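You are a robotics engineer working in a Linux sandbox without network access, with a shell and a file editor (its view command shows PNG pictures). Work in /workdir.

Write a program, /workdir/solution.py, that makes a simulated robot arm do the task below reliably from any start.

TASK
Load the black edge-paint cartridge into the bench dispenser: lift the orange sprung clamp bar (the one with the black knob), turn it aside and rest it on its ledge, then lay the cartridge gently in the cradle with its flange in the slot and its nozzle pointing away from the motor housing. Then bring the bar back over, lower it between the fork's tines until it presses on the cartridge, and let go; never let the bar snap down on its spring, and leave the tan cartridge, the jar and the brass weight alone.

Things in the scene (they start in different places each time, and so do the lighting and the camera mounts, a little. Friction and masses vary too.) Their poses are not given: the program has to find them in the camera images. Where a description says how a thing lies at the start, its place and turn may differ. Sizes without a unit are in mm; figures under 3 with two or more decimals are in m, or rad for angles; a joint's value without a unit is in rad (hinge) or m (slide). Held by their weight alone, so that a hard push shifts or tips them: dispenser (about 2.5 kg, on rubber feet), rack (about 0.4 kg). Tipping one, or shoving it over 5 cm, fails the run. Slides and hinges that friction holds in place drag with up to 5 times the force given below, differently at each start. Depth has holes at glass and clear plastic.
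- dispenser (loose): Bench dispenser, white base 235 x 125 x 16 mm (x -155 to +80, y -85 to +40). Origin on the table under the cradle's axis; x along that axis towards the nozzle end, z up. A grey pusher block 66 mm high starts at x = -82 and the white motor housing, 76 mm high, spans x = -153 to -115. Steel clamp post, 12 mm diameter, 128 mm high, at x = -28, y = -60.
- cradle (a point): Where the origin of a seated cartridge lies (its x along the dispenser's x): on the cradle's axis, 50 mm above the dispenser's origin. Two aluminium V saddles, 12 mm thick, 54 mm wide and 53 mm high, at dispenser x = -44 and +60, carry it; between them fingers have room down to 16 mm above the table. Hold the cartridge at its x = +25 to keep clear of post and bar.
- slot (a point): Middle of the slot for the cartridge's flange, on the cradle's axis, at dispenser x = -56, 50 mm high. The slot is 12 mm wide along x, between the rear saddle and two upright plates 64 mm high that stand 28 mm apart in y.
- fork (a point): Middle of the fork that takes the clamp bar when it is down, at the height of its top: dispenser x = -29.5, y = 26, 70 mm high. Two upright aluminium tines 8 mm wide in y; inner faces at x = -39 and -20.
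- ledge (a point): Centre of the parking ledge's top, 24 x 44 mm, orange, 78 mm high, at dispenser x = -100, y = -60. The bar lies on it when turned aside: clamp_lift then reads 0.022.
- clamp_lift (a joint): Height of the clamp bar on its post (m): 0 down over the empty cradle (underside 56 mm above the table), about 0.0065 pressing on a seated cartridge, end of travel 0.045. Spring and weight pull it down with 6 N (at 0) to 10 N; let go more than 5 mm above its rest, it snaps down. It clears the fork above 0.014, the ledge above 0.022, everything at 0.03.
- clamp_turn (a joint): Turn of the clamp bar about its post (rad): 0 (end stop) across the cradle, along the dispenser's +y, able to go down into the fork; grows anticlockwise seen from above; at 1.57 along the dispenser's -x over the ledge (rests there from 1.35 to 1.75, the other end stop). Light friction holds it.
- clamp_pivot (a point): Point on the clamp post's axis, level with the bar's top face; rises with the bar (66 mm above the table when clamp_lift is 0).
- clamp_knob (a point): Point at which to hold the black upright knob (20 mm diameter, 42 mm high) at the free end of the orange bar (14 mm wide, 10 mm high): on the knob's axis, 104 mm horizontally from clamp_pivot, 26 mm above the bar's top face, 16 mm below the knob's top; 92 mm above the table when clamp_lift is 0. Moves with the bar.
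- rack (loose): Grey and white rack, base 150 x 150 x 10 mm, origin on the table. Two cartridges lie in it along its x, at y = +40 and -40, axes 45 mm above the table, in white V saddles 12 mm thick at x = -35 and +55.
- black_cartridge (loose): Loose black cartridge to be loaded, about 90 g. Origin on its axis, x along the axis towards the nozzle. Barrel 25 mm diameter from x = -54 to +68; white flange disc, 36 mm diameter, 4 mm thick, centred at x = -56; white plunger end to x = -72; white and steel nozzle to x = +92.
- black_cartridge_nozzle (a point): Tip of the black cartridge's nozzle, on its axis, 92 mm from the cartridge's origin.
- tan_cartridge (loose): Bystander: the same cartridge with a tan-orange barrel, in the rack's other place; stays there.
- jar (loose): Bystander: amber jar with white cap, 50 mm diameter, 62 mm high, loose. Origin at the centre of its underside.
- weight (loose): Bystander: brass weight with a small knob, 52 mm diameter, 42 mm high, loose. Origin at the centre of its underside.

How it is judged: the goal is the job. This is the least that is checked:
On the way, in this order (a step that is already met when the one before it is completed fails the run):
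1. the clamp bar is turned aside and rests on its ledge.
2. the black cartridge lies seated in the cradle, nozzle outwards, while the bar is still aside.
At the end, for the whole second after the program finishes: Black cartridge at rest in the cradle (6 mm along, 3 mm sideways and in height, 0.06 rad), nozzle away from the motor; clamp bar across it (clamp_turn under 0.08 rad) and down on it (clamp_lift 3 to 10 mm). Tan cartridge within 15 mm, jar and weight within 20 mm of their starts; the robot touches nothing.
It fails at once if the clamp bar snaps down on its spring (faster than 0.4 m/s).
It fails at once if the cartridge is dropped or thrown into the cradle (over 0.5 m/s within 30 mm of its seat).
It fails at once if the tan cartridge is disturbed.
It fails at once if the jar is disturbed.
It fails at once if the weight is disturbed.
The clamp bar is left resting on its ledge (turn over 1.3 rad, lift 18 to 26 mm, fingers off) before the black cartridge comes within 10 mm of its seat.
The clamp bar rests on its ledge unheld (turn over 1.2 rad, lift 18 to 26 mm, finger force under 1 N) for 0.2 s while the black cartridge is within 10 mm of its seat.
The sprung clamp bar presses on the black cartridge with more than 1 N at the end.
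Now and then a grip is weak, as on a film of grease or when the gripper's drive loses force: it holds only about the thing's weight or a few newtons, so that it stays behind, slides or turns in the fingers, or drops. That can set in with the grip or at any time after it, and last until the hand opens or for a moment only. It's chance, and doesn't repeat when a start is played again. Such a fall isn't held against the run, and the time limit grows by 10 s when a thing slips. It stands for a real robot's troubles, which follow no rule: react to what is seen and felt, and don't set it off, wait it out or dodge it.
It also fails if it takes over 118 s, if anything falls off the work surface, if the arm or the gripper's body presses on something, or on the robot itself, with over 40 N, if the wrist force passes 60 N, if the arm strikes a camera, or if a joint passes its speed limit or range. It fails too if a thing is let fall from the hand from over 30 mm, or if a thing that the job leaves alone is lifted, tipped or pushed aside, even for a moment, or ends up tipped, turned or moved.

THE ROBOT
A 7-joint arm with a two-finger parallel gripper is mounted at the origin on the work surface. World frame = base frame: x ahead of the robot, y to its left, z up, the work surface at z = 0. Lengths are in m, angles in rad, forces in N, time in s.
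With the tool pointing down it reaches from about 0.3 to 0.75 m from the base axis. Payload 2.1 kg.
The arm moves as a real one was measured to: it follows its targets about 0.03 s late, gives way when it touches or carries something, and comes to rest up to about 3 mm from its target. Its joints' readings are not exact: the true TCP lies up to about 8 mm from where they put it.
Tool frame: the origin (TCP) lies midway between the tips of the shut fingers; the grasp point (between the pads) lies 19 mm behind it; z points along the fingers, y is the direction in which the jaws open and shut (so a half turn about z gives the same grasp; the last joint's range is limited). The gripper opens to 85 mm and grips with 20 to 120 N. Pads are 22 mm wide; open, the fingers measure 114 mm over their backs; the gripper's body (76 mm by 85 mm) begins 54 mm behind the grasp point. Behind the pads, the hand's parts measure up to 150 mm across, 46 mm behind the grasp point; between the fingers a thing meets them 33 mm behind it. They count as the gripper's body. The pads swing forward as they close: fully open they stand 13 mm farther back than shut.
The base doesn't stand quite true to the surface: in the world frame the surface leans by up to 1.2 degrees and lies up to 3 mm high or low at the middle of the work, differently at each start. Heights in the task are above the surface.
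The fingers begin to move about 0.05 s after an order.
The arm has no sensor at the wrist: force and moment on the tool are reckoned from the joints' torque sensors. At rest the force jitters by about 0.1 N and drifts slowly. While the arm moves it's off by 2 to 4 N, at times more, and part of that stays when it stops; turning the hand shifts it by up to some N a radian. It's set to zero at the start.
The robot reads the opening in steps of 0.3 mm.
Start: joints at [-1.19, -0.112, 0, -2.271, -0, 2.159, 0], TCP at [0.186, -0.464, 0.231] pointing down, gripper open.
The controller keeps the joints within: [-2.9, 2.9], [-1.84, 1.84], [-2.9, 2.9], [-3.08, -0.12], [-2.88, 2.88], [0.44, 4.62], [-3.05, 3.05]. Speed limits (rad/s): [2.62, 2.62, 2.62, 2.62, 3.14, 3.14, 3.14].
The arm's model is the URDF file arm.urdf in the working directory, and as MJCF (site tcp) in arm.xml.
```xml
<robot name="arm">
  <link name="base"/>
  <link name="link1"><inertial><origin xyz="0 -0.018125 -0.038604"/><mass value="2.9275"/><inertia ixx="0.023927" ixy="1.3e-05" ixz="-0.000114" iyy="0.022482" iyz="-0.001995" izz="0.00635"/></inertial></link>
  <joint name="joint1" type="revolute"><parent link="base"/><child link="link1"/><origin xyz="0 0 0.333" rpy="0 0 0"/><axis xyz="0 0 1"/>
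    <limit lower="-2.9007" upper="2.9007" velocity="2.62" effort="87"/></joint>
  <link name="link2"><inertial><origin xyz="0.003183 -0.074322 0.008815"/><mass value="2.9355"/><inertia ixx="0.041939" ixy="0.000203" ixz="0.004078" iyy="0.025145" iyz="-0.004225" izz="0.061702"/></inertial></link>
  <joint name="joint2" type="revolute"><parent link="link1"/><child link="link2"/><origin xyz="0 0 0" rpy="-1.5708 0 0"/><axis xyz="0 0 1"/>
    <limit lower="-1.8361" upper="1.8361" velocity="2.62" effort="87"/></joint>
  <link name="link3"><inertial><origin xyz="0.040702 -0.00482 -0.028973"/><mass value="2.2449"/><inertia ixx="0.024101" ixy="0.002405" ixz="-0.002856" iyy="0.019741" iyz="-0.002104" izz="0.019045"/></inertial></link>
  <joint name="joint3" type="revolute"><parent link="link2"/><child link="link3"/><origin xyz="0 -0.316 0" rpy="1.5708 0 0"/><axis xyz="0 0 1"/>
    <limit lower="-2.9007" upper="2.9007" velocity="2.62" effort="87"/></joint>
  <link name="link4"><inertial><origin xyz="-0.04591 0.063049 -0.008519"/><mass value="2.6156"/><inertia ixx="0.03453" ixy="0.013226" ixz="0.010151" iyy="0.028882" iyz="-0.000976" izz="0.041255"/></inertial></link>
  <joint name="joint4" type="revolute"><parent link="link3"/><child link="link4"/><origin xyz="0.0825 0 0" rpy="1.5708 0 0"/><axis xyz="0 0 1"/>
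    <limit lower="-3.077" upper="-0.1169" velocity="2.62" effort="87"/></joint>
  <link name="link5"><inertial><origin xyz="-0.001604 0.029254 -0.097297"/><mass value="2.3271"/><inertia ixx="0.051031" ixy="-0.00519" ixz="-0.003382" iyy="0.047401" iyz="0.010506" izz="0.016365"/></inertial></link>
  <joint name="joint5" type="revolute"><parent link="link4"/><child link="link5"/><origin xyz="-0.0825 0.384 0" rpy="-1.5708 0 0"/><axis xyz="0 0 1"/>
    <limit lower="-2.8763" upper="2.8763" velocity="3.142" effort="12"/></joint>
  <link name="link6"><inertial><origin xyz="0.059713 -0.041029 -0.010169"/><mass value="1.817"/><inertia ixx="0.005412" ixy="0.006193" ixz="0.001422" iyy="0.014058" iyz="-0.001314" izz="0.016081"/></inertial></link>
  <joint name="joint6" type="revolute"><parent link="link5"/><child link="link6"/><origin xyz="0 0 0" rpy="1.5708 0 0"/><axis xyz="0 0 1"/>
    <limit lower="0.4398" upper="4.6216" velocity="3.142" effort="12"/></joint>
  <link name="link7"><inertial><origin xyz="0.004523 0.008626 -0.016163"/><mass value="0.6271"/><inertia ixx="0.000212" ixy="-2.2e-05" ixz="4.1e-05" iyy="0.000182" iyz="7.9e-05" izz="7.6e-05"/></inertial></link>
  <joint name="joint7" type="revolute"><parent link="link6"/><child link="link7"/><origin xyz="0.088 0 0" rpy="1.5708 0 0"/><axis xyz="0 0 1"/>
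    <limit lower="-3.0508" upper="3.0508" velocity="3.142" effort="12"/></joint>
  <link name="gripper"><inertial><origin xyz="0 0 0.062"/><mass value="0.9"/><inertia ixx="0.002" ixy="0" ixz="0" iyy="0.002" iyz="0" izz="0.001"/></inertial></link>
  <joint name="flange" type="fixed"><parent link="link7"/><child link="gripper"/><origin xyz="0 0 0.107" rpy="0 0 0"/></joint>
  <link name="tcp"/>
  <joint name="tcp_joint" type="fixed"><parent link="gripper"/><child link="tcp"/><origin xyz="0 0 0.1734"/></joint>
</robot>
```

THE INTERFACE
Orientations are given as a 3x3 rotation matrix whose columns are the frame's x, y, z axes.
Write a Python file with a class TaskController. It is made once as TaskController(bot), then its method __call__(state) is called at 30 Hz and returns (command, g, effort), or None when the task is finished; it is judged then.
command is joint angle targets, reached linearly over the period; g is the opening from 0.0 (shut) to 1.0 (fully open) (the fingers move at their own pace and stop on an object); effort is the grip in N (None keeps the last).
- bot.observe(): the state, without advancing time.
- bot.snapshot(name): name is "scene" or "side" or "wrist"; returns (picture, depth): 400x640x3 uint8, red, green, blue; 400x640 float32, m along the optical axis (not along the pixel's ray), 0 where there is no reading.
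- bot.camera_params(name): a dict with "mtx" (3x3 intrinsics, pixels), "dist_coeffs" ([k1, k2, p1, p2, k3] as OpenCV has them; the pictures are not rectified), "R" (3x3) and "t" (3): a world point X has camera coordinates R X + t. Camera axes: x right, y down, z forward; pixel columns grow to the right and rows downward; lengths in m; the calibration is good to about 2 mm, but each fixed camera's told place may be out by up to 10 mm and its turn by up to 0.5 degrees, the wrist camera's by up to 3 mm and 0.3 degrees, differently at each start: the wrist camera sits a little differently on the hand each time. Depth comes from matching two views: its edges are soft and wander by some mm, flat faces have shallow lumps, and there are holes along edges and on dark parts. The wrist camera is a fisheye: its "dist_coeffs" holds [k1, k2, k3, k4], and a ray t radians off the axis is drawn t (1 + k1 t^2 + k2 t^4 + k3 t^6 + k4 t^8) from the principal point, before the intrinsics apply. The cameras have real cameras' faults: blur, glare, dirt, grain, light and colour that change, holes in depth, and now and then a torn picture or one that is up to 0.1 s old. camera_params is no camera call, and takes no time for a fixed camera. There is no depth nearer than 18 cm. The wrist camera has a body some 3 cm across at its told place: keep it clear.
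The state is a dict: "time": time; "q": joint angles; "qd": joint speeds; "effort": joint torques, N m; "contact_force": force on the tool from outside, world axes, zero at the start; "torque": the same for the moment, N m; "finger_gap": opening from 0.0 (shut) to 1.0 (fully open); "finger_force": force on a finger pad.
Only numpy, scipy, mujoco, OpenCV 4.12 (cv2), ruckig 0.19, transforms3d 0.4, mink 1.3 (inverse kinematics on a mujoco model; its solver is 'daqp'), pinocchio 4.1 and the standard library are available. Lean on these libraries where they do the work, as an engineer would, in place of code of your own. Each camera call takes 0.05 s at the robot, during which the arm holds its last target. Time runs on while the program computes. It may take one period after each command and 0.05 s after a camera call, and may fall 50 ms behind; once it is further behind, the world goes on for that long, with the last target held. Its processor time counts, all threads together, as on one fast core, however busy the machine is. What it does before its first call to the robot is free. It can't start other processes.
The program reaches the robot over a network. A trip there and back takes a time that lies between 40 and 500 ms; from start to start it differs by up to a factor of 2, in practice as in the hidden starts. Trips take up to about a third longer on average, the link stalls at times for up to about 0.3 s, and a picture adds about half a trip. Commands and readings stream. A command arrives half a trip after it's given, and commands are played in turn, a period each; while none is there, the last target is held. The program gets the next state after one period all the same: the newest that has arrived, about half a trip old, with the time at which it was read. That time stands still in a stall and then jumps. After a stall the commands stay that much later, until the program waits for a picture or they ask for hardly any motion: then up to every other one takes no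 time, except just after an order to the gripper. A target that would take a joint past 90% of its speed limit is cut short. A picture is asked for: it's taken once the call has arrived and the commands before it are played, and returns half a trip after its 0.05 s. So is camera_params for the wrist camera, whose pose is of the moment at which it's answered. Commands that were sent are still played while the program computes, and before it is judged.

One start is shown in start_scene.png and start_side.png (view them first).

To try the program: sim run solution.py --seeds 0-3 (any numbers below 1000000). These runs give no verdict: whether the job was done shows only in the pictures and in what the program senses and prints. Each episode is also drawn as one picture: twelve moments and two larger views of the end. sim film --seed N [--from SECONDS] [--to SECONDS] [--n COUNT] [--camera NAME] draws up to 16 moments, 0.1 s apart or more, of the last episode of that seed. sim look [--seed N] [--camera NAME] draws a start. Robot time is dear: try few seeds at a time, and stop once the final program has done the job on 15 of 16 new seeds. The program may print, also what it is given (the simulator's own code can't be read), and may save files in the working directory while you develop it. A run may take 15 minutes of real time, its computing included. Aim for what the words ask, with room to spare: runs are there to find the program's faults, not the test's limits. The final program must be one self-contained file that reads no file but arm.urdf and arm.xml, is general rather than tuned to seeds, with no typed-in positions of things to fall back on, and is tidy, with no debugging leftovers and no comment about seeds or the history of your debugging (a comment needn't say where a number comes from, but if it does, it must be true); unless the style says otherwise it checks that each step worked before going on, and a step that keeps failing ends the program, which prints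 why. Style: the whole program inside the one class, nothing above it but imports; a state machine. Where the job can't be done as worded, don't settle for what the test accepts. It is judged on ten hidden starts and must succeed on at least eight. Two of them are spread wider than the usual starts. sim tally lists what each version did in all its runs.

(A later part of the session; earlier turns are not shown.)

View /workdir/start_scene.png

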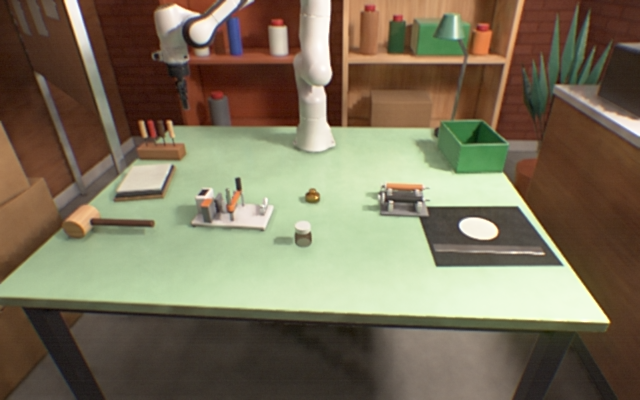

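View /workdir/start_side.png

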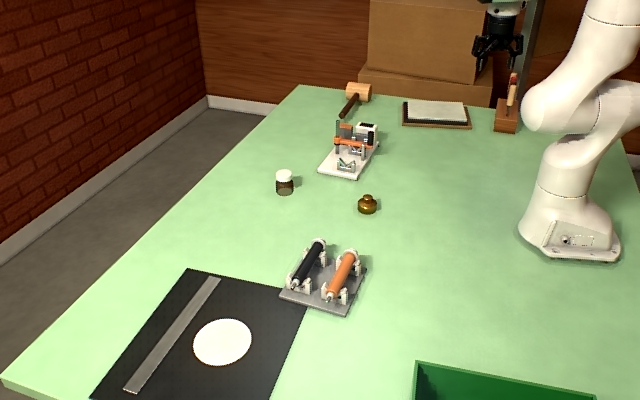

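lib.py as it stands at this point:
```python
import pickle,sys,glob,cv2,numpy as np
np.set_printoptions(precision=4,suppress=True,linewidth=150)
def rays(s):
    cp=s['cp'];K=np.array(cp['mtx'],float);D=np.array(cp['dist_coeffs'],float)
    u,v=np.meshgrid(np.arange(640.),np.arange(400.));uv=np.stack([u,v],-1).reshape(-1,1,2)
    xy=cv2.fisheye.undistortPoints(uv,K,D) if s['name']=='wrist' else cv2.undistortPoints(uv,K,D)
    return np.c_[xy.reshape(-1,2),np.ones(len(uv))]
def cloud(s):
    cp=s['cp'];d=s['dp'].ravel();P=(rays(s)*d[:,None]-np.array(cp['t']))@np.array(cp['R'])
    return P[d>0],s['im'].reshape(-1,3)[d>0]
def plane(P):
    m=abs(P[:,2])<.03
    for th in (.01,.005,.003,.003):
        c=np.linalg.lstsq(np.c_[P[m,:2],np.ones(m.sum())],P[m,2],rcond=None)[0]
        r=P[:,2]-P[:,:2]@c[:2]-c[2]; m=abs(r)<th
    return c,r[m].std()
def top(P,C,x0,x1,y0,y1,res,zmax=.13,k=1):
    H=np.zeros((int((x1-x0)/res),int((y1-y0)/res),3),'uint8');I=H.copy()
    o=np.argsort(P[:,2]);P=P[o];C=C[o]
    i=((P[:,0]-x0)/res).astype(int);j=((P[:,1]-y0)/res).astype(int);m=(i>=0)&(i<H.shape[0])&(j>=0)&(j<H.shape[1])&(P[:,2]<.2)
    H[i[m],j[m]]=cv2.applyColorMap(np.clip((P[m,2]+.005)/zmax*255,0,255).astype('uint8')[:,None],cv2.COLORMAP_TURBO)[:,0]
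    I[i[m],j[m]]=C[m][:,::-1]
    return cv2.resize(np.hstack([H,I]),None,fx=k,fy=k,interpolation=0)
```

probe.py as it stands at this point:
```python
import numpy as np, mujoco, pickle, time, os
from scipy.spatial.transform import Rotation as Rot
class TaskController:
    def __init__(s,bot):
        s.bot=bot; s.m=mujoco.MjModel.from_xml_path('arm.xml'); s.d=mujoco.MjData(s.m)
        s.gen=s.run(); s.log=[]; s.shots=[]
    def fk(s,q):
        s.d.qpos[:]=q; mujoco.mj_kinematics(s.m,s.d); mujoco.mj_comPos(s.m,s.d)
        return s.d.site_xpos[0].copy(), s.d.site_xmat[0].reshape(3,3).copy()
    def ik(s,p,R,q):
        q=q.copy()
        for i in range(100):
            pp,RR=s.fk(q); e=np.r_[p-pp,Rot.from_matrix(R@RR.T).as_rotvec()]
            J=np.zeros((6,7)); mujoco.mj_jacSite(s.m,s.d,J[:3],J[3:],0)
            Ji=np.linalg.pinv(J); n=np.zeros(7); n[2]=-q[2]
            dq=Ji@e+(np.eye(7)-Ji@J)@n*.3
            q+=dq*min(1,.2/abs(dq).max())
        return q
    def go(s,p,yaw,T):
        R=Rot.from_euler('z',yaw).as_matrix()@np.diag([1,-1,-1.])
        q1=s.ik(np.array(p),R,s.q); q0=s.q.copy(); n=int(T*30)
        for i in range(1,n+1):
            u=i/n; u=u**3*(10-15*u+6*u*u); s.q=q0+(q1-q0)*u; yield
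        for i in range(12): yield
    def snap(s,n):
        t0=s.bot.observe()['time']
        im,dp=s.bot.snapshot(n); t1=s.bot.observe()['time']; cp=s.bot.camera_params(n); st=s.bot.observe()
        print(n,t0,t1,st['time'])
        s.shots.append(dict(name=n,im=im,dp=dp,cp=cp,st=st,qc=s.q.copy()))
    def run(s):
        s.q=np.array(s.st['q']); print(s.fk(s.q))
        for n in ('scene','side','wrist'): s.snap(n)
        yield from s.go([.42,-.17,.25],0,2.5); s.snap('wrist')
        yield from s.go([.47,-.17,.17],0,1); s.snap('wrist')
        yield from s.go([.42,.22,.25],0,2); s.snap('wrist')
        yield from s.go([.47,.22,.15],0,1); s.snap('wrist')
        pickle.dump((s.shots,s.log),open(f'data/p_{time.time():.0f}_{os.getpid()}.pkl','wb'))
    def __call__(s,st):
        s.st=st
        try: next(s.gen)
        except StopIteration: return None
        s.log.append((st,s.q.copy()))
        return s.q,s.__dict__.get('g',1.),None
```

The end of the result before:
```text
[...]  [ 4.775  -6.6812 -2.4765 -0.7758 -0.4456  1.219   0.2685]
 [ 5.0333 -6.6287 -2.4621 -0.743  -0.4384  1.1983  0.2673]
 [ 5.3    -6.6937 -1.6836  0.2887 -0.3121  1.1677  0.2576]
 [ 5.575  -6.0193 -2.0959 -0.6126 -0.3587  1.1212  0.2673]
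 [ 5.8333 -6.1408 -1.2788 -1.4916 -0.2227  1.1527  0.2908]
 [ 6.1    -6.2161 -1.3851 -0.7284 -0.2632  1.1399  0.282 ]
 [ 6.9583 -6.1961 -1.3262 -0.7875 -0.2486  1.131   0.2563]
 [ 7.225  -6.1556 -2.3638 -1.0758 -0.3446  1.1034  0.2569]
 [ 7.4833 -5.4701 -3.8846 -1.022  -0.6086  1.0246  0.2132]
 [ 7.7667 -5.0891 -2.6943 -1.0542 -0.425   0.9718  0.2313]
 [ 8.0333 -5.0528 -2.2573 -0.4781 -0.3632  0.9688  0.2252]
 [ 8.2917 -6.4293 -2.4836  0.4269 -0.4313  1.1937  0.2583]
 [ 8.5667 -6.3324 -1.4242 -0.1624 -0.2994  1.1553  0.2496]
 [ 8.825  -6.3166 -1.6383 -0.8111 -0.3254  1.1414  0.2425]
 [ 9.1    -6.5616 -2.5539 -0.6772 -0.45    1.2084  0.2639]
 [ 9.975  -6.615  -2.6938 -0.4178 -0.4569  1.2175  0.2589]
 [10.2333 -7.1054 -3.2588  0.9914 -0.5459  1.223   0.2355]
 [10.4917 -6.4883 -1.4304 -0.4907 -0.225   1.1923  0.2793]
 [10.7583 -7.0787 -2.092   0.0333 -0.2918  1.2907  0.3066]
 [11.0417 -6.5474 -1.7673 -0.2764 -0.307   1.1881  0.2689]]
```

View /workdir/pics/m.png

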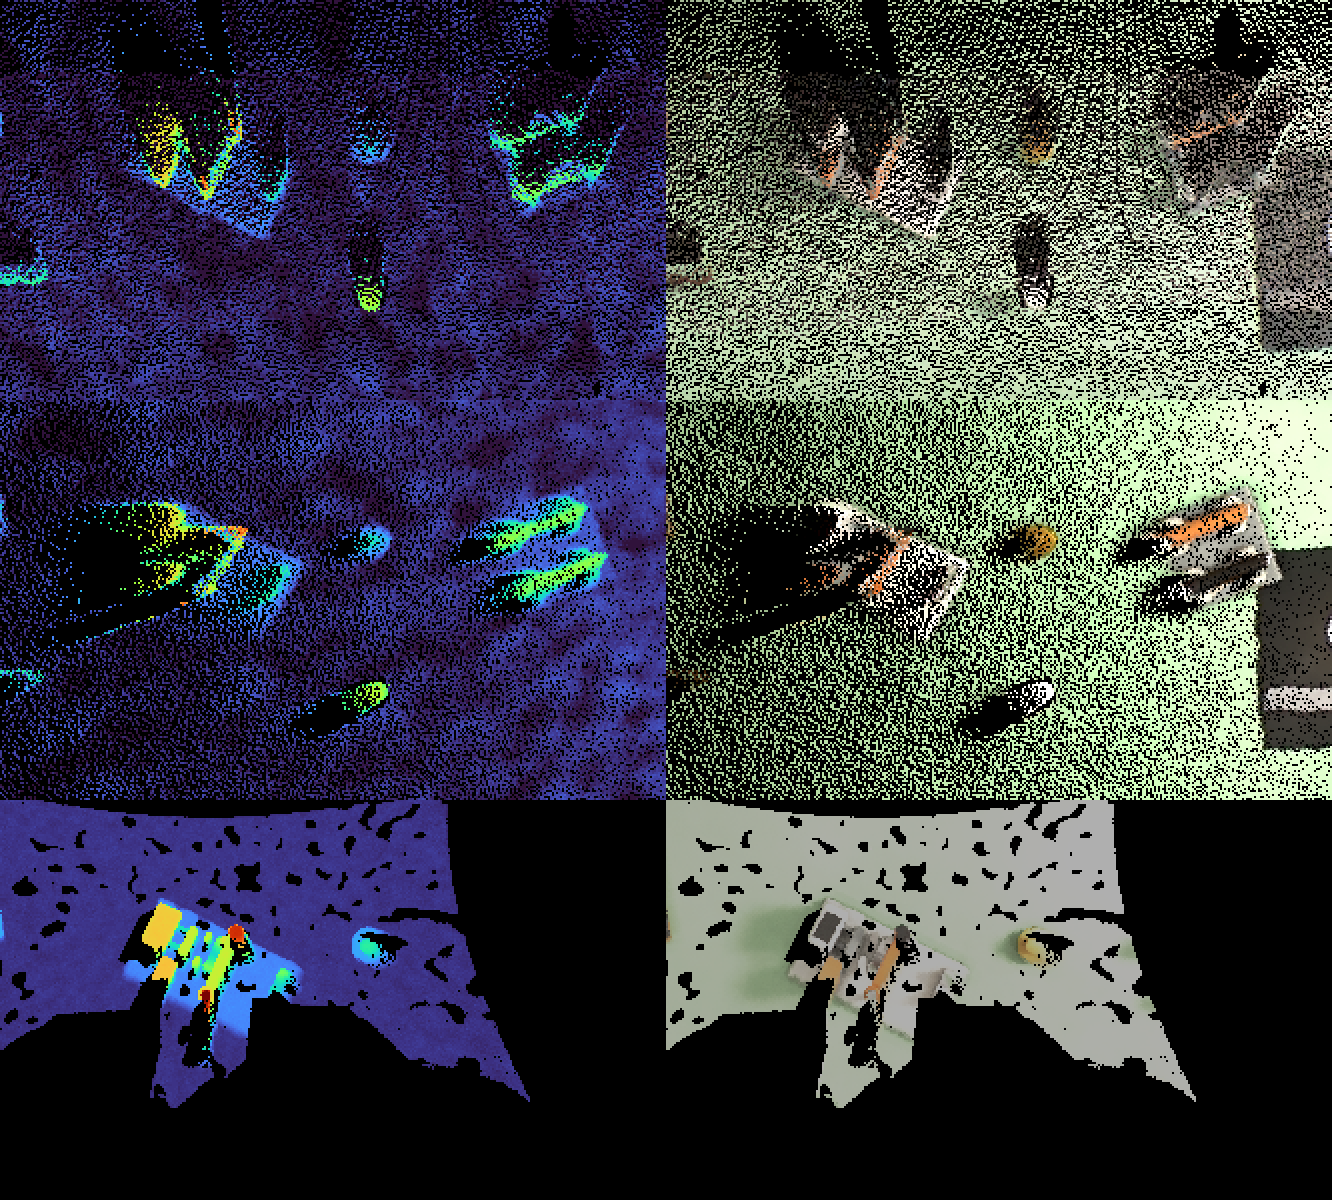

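```bash
cd /workdir; python - <<'E'
s=open('probe.py').read()
a=s.index("        yield from s.go([.42,-.17");b=s.index("        pickle.dump")
s=s[:a]+'''        for c in ([.53,-.17],[.54,.24]):
            yield from s.go([c[0]+.02,c[1],.24],0,2.2); s.snap('wrist')
            for yaw,z in ((0,.16),(1.2,.16),(2.4,.16),(-1.,.16)):
                yield from s.go([c[0]+.02*np.cos(yaw),c[1]+.02*np.sin(yaw),z],yaw,1.3 if yaw>=0 else 2.8); s.snap('wrist')
'''+s[b:]
open('probe.py','w').write(s)
E
sim run probe.py --seeds 0,5,6 | grep -v "wrist [0-9]"; ls data
```

```text
seed 0: ran (31.18 s, 0.05 s of it while the program computed)
  peaks (forces smoothed over 0.04 s; joint_speed as a share of its limit): {'wrist_N': 2.2, 'joint_speed': 0.56}
  printed:
    (array([ 0.18550225, -0.46334788,  0.23072531]), array([[ 3.71685440e-01, -9.28358460e-01, -7.10049289e-04],
           [-9.28356851e-01, -3.71686117e-01,  1.72828887e-03],
           [-1.86838706e-03,  1.67993130e-05, -9.99998254e-01]]))
    scene 0.0 0.2667 0.2667
    side 0.2667 0.6667 0.6667
seed 5: ran (31.12 s)
  peaks (forces smoothed over 0.04 s; joint_speed as a share of its limit): {'wrist_N': 2.15, 'joint_speed': 0.55}
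  printed:
    (array([ 0.18550546, -0.46334488,  0.23072495]), array([[ 3.71698322e-01, -9.28353301e-01, -7.10686893e-04],
           [-9.28351689e-01, -3.71699001e-01,  1.73005521e-03],
           [-1.87026407e-03,  1.67087597e-05, -9.99998251e-01]]))
    scene 0.0 0.2583 0.2583
    side 0.2583 0.6583 0.6583
seed 6: ran (33.07 s)
  peaks (forces smoothed over 0.04 s; joint_speed as a share of its limit): {'wrist_N': 1.76, 'joint_speed': 0.55}
  printed:
    (array([ 0.1854953 , -0.4633526 ,  0.23072539]), array([[ 3.71673726e-01, -9.28363152e-01, -7.07011566e-04],
           [-9.28361552e-01, -3.71674398e-01,  1.72336113e-03],
           [-1.86268307e-03,  1.58343036e-05, -9.99998265e-01]]))
    scene 0.0 0.3167 0.3167
    side 0.3167 0.7667 0.7667
seed 0 drawn, picture: /workdir/pics/film_4_0.png
seed 5 drawn, picture: /workdir/pics/film_4_5.png
seed 6 drawn, picture: /workdir/pics/film_4_6.png
3 run
p_1799213881_1304.pkl
p_1799214106_2352.pkl
p_1799214107_2355.pkl
p_1799214112_2354.pkl
```

```bash
cd /workdir; python -c "
from lib import *
rows=[]
for f in sorted(glob.glob('data/p_*'))[-3:]:
  shots,log=pickle.load(open(f,'rb'))
  for i in (4,9):
    s=shots[i]
    d=cv2.applyColorMap(np.clip((s['dp']-.15)/.25*255,0,255).astype('uint8'),cv2.COLORMAP_TURBO); d[s['dp']==0]=0
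    rows.append(np.hstack([s['im'][...,::-1],d]))
  for s in shots[3:]:
    P,C=cloud(s);c,e=plane(P);print(c,e,c@[.53,-.17,1],c@[.54,.24,1],s['st']['contact_force'])
cv2.imwrite('pics/m.png',np.vstack(rows[2:]))
"
```

View /workdir/pics/m.png

```text
[0.0097 0.0106 0.0029] 0.0008555468755743477 0.006205988145834935 0.010632761620734432 [-7.4142 -1.7256 -0.9704]
[0.0093 0.0095 0.0031] 0.0007518838294411793 0.006368656311696301 0.010344135265340419 [-5.7644 -1.9217 -0.4734]
[0.0127 0.0145 0.0019] 0.0007499476039798547 0.006191947219760647 0.01227781238237778 [-5.8736 -8.7544  0.1754]
[0.0094 0.0196 0.0045] 0.0007628347826408988 0.006155911528722257 0.014304927901549806 [ 0.1124 -9.8472 -0.4882]
[0.0078 0.0198 0.0057] 0.0007661709162659888 0.0064663533397876245 0.014652490525199681 [ 0.8364 -9.7524 -0.5433]
[0.0019 0.0253 0.006 ] 0.001068954183529126 0.002739643567378747 0.013148383623658156 [ 3.8777 -7.8465 -0.4239]
[0.0039 0.0289 0.0015] 0.0011735831326884058 -0.0013952078664866486 0.010511671732400812 [ 4.6602 -7.4889 -0.3239]
[0.0033 0.0292 0.0027] 0.0011712907481343773 -0.00047620699058974984 0.011542444896596655 [ 4.4364 -5.9677 -0.5374]
[0.0038 0.0291 0.0025] 0.001169292254011849 -0.0004550138241858439 0.011497799514901357 [ 4.1267 -6.3058 -0.7271]
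[0.003  0.0285 0.0032] 0.0011305156178240462 -4.6623506937797706e-05 0.011683256501095507 [ 3.9903 -6.2226 -0.8424]
[ 0.0084  0.0215 -0.0007] 0.0008641821027730862 0.00011166847712244972 0.00900106831586127 [-1.3957 -3.803   0.0339]
[ 0.0084  0.0204 -0.001 ] 0.0007727492734479985 4.615965923645453e-05 0.008482863192863328 [-0.2662 -2.1836  0.8169]
[ 0.0079  0.0211 -0.0007] 0.0007637702614883523 -7.674076084921669e-05 0.00867198171379511 [ 1.3299 -4.7937  0.0452]
[ 0.0072  0.0213 -0.0004] 0.0007627449697927961 -0.00013654149826691097 0.008654481301869642 [ 3.7654 -4.3317  0.2411]
[ 0.0071  0.0209 -0.0001] 0.0007703098246665996 7.773768089438772e-05 0.008702891686459421 [ 2.009  -3.3757  0.4407]
[0.0038 0.0263 0.0003] 0.0010464202006381087 -0.0021024676154180934 0.008738774400073014 [ 3.3996 -2.1277  0.3486]
[ 0.0071  0.0301 -0.0048] 0.00113867954026624 -0.006111312426310409 0.00628867419415889 [ 3.5401 -3.1781  1.0497]
[ 0.007   0.0306 -0.0038] 0.0011512874656668375 -0.005265154886411771 0.007345442884927741 [ 3.448  -2.4274 -0.1127]
[ 0.007   0.0303 -0.0035] 0.0011351445054818914 -0.004986854497520658 0.007496995620922212 [ 3.8627 -2.3969 -0.4549]
[ 0.0064  0.0297 -0.003 ] 0.0011095103787592208 -0.00462007719145636 0.007602920306528555 [ 2.6748 -1.6705  0.2248]
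[-0.0039  0.0058  0.0147] 0.0008468197565875651 0.011616597843259305 0.01393841498907394 [-4.2462 -0.4603 -1.1389]
[-0.0043  0.0047  0.0144] 0.0007563041838082787 0.011315125766172062 0.013197394005605703 [-4.6604 -0.6309  0.1715]
[-0.0035  0.0084  0.0145] 0.0007533971660584966 0.011142118159558699 0.014559184458721015 [-4.8419 -5.0179  0.4922]
[-0.0067  0.0105  0.0164] 0.0007554412621298841 0.011102513442551322 0.015352913880254027 [-1.0499 -6.6954  0.8267]
[-0.0077  0.0102  0.0172] 0.0007577484188406463 0.011387004474893858 0.015474925360343743 [-0.2657 -5.5069  0.4916]
[-0.0111  0.016   0.0172] 0.0011159340475158529 0.008530096790539059 0.014971435343866357 [ 0.829  -4.6347  1.44  ]
[-0.0079  0.02    0.0117] 0.0011873816852667539 0.004126803876466181 0.012261855284708337 [-0.042  -3.8025  0.5354]
[-0.0078  0.0206  0.0124] 0.0011941069913892772 0.004769438978299055 0.013150981172154028 [ 1.5878 -5.9906  0.2628]
[-0.007   0.0207  0.0121] 0.0011745461575422887 0.004838498659452463 0.01323738750502685 [ 1.5833 -4.9565  0.7461]
[-0.0073  0.0201  0.0125] 0.0011431881130720945 0.005173392217094993 0.013353062462312179 [ 0.1272 -3.8164  0.9424]
```

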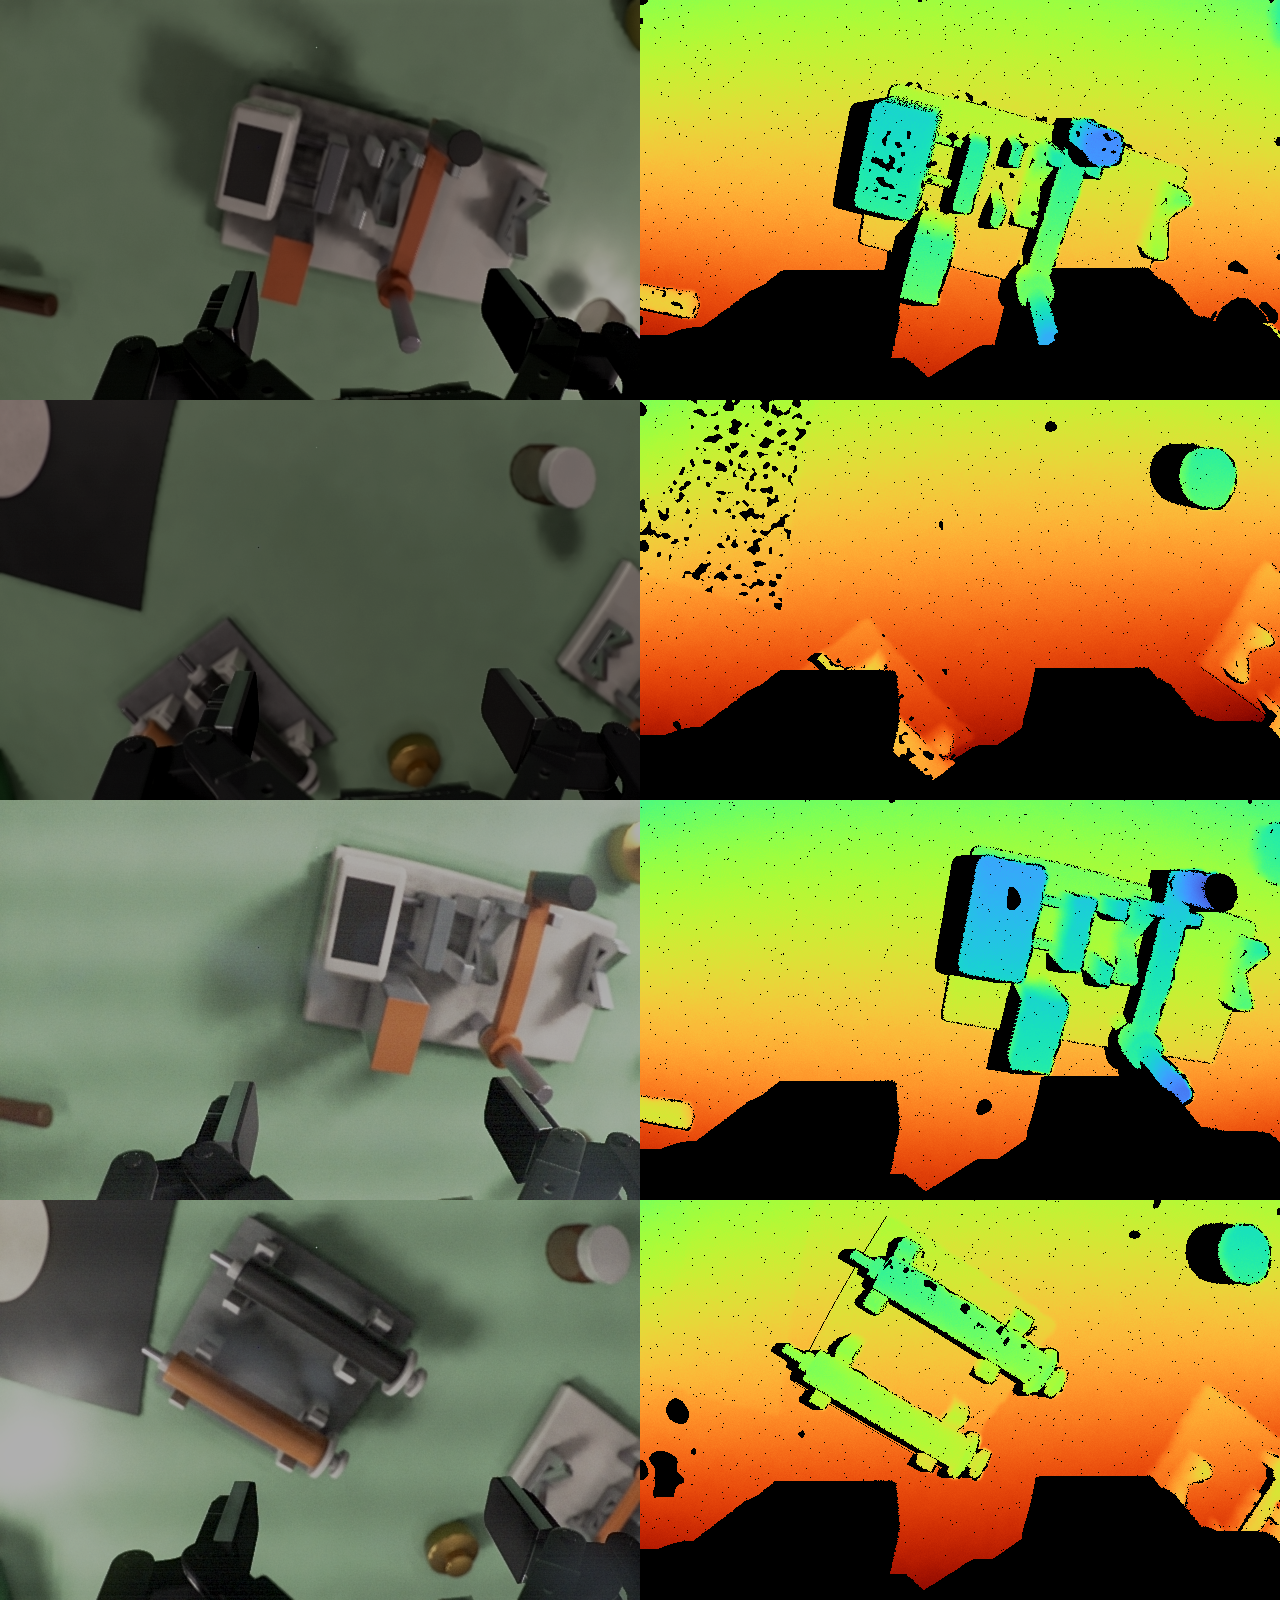

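```bash
cd /workdir; cat > fit0.py <<'E'
from lib import *
from scipy.optimize import least_squares
from scipy.spatial.transform import Rotation as Rot
def box(P,b):
    b=np.array(b).reshape(3,2)/1e3;q=abs(P-b.mean(1))-(b[:,1]-b[:,0])/2
    return np.linalg.norm(np.maximum(q,0),axis=1)+np.minimum(q.max(1),0)
def cyl(P,ax,c,r,a,b):
    o=[i for i in range(3) if i!=ax];q=np.c_[np.linalg.norm(P[:,o]-np.array(c)/1e3,axis=1)-r/1e3,abs(P[:,ax]-(a+b)/2e3)-(b-a)/2e3]
    return np.linalg.norm(np.maximum(q,0),axis=1)+np.minimum(q.max(1),0)
def disp(P):
    return np.min([P[:,2],box(P,[-155,80,-85,40,0,16]),box(P,[-112,-88,-82,-38,0,78]),box(P,[-35,-21,-60,54,56,66]),cyl(P,2,[-28,-60],6,0,128),cyl(P,2,[-28,44],10,66,108),box(P,[-153,-115,-32,32,0,76]),box(P,[-50,-38,-27,27,0,40]),box(P,[54,66,-27,27,0,40])],0)
def rack(P):
    L=[P[:,2],box(P,[-75,75,-75,75,0,10])]
    for y in (-40,40): L+=[cyl(P,0,[y,45],12.5,-54,68),cyl(P,0,[y,45],18,-58,-54),cyl(P,0,[y,45],8,-72,-54),cyl(P,0,[y,45],3,68,92)]
    return np.min(L,0)
def loc(P,x): return (P-x[:3])@Rot.from_euler('xyz',x[3:]).as_matrix()
def fit(P,f,c,z):
    P=P[(np.hypot(*(P[:,:2]-c).T)<.2)];hi=P[P[:,2]>z+.008];P=np.r_[hi[::len(hi)//900],P[::len(P)//200]]
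    rs=[least_squares(lambda x:f(loc(P,x)),[c[0]+.04*np.cos(y)*(f is disp)-.02*np.sin(y)*(f is disp),c[1]+.04*np.sin(y)*(f is disp),z,0,0,y],loss='soft_l1',f_scale=.003,max_nfev=30) for y in (1,1.3,1.6,1.9,2.2)]
    r=min(rs,key=lambda r:r.cost);r=least_squares(lambda x:f(loc(P,x)),r.x,loss='cauchy',f_scale=.001);return r.x
if __name__=='__main__':
  A={0:[],1:[]}
  for f in sorted(glob.glob('data/p_*'))[-3:]:
    shots,log=pickle.load(open(f,'rb'))
    for i,s in enumerate(shots[3:]):
      P,C=cloud(s);k=int(i>=5);c=np.array([[.53,-.17],[.54,.24]][k]);z=plane(P)[0]@np.r_[c,1]
      m=(np.hypot(*(P[:,:2]-c).T)<.2)&(P[:,2]>z+.008)
      if m.sum()<12000: continue
      x=fit(P,[disp,rack][k],np.median(P[m,:2],0),z);L=loc(P,x);m=P[:,2]>z+.03;m&=np.hypot(*L[:,:2].T)<.13;q=np.mean(abs([disp,rack][k](L[m]))<.002);print(i,x,q)
      if q>.55:A[k].append((L,C))
  pickle.dump(A,open('data/A.pkl','wb'))
E
python fit0.py; cat > m0.py <<'E'
from lib import *
A=pickle.load(open('data/A.pkl','rb'));rows=[]
for k,(x0,y0,h) in enumerate([(-170,-100,160),(-100,-80,160)]):
    P=np.vstack([a[0] for a in A[k]])*1e3;C=np.vstack([a[1] for a in A[k]])
    i=np.floor(P[:,0]-x0).astype(int);j=np.floor(P[:,1]-y0).astype(int);m=(i>=0)&(i<270)&(j>=0)&(j<h)
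    key=j[m]*270+i[m];z=P[m,2];o=np.lexsort((z,key));key=key[o];z=z[o];u,st,n=np.unique(key,return_index=True,return_counts=True)
    H=np.zeros(270*h);H[u]=z[st+(n*.7).astype(int)];H=H.reshape(h,270)
    im=cv2.resize(cv2.applyColorMap(np.clip(H*255/110,0,255).astype('uint8'),cv2.COLORMAP_TURBO),None,fx=5,fy=5,interpolation=0)
    for x in range(0,270,10): cv2.line(im,(x*5,0),(x*5,800),(90,90,90));cv2.putText(im,str(x+x0),(x*5,12),0,.4,(255,255,255))
    for y in range(0,h,10): cv2.line(im,(0,y*5),(1350,y*5),(90,90,90));cv2.putText(im,str(y+y0),(0,y*5),0,.4,(255,255,255))
    rows.append(im)
    if k==0:
        for x in (-134,-105,-86,-65,-44,-28,60): print(x,H[60:145:3,x-x0].round().astype(int))
        print(H[100,10:140:2].round().astype(int));print(H[40,125:160].round().astype(int))
    else:
        for x in (-35,55): print(x,H[80:160:2,x-x0].round().astype(int))
        print(H[120,20:50].round(),H[120,160:200].round())
cv2.imwrite('pics/m.png',np.vstack(rows))
E
python m0.py
```

View /workdir/pics/m.png

```text
0 [ 0.5028 -0.1381  0.0066 -0.0033 -0.0126  1.0984] 0.6864014801110083
1 [ 0.5017 -0.1379  0.0067 -0.0039 -0.0115  1.1085] 0.6817429674572532
2 [ 0.5002 -0.1367  0.0067 -0.0045 -0.0179  1.1035] 0.6656458492836049
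3 [ 0.4985 -0.1371  0.0069  0.0011 -0.0209  1.107 ] 0.6588153792864565
4 [ 0.4987 -0.138   0.0073  0.0041 -0.0202  1.1048] 0.676062756330968
5 [ 0.4801  0.3216  0.0146 -0.0196 -0.0311  1.927 ] 0.7021092169893095
6 [ 0.4796  0.3235  0.0121 -0.0231 -0.0335  1.925 ] 0.6951665100741204
7 [ 0.4789  0.3232  0.0132 -0.0199 -0.0343  1.9175] 0.7180448065173116
8 [ 0.4785  0.323   0.0132 -0.0197 -0.0341  1.9201] 0.7355494389159433
9 [ 0.4791  0.3231  0.0133 -0.0202 -0.0323  1.9199] 0.7178768993767943
0 [ 0.5575 -0.0956  0.0022 -0.0042 -0.0231  1.3102] 0.6468318075749416
1 [ 0.5569 -0.0967  0.002  -0.0041 -0.0225  1.3148] 0.6783916963724052
2 [ 0.5563 -0.0994  0.0019 -0.0025 -0.0221  1.3259] 0.6449386503067485
3 [ 0.5603 -0.0994  0.0018 -0.0022 -0.0231  1.3166] 0.6731300467488313
4 [ 0.5609 -0.099   0.0021 -0.0009 -0.0222  1.3206] 0.6691547749725576
8 [ 0.4698  0.2506  0.0073  0.0218 -0.0362  0.9314] 0.6781500707881076
9 [ 0.4716  0.2443  0.0071  0.0244 -0.0337  0.8088] 0.514854042882976
0 [ 0.5209 -0.0345  0.0126  0.0057 -0.0057  1.3921] 0.6284758364312267
1 [ 0.5199 -0.0354  0.0121  0.0061 -0.0044  1.3962] 0.6258905704307334
2 [ 0.5944 -0.1041  0.0118  0.0106  0.0015 -0.0196] 0.1636335831166845
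3 [ 0.5196 -0.0361  0.0129  0.0095 -0.011   1.3989] 0.6529900332225914
4 [ 0.5203 -0.0362  0.0132  0.0116 -0.0096  1.3963] 0.6448710682913007
5 [ 0.5662  0.2644  0.0143  0.0154 -0.009   1.2797] 0.7530931871574001
6 [ 0.5685  0.2714  0.0118  0.0155 -0.0107  1.2835] 0.7346938775510204
7 [ 0.5679  0.2691  0.0127  0.016  -0.0105  1.2799] 0.7515054572826496
8 [ 0.5668  0.2665  0.0127  0.0173 -0.009   1.2746] 0.7607672657195357
9 [ 0.5686  0.2697  0.0128  0.0162 -0.0093  1.2847] 0.7457357490057446
-134 [16 17 59 75 76 76 77 77 77 77 77 77 77 77 77 77 77 77 77 77 77 76 76 76 68 18 13 24  0]
-105 [78 60 17 17 17 17 19 17 37 37 32 17 16 16 17 18 17 36 38 30 18 17 16 17 17 16 14  5  0]
-86 [23 16 16 16 17 35 62 66 66 66 66 66 66 66 66 66 66 67 66 66 65 29 16 16 17 16 14  2  0]
-65 [16 16 17 17 59 64 64 64 64 39 17 17 19 16 16 17 16 17 60 64 64 64 47 45 17 16 14  4  0]
-44 [17 16 17 16 41 51 53 52 49 46 42 39 36 34 36 38 41 44 47 50 54 69 69 64 17 17 14  1  0]
-28 [ 66  66  66  66  66  66  66  66  66  66  66  66  66  66  66  66  66  66  66  66  66  66  66  66  72 107 108 108 108]
60 [16 17 17 17 38 51 52 51 48 44 42 39 35 34 36 39 42 45 48 50 52 51 42 19 21 16 14  7  2]
[-1  1 14 61 74 75 76 77 77 77 77 77 77 77 77 77 77 77 77 77 76 75 68 45 18 16 17 16 16 16 17 27 17 58 66 66 66 66 66 48 33 48 17 17 17 16 17 16 17
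 16 16 17 17 16 18 31 34 34 34 34 34 61 65 66 66]
[ 16  16  16  16  67  70  73  74  74  74 104 114 124 128 128 128 128 128 128 128 128 128 127 122  87  78  74  74  74  66  62  36  26  18  17]
-35 [11 10 11 10 10 11 35 41 45 34 33 34 41 41 49 54 55 57 57 58 58 58 57 56 53 49 45 43 44 45 47 47 43  0 20 37 11  8  9  3]
55 [10 10 10 10 10 10 13 41 46 47 46 44 42 45 51 54 55 57 57 57 57 57 56 55 54 51  0 45 46 46 48 47 46  8 10  9  9 24  8  8]
[ 3.  3. 12. 46. 56. 56. 55. 55. 54. 53. 52. 52. 52. 52. 52. 53. 54. 60. 62. 63. 63. 63. 61. 60. 59. 58. 58. 58. 58. 58.] [57. 57. 57. 57. 57. 57. 55. 52. 52. 52. 52. 52. 52. 50. 50. 48. 49. 48. 49. 48. 49. 48. 48. 48. 48. 48. 48. 47. 40.  2. 39.  1.  1.  0.  0.  1.  0.
  1.  0.  0.]
```

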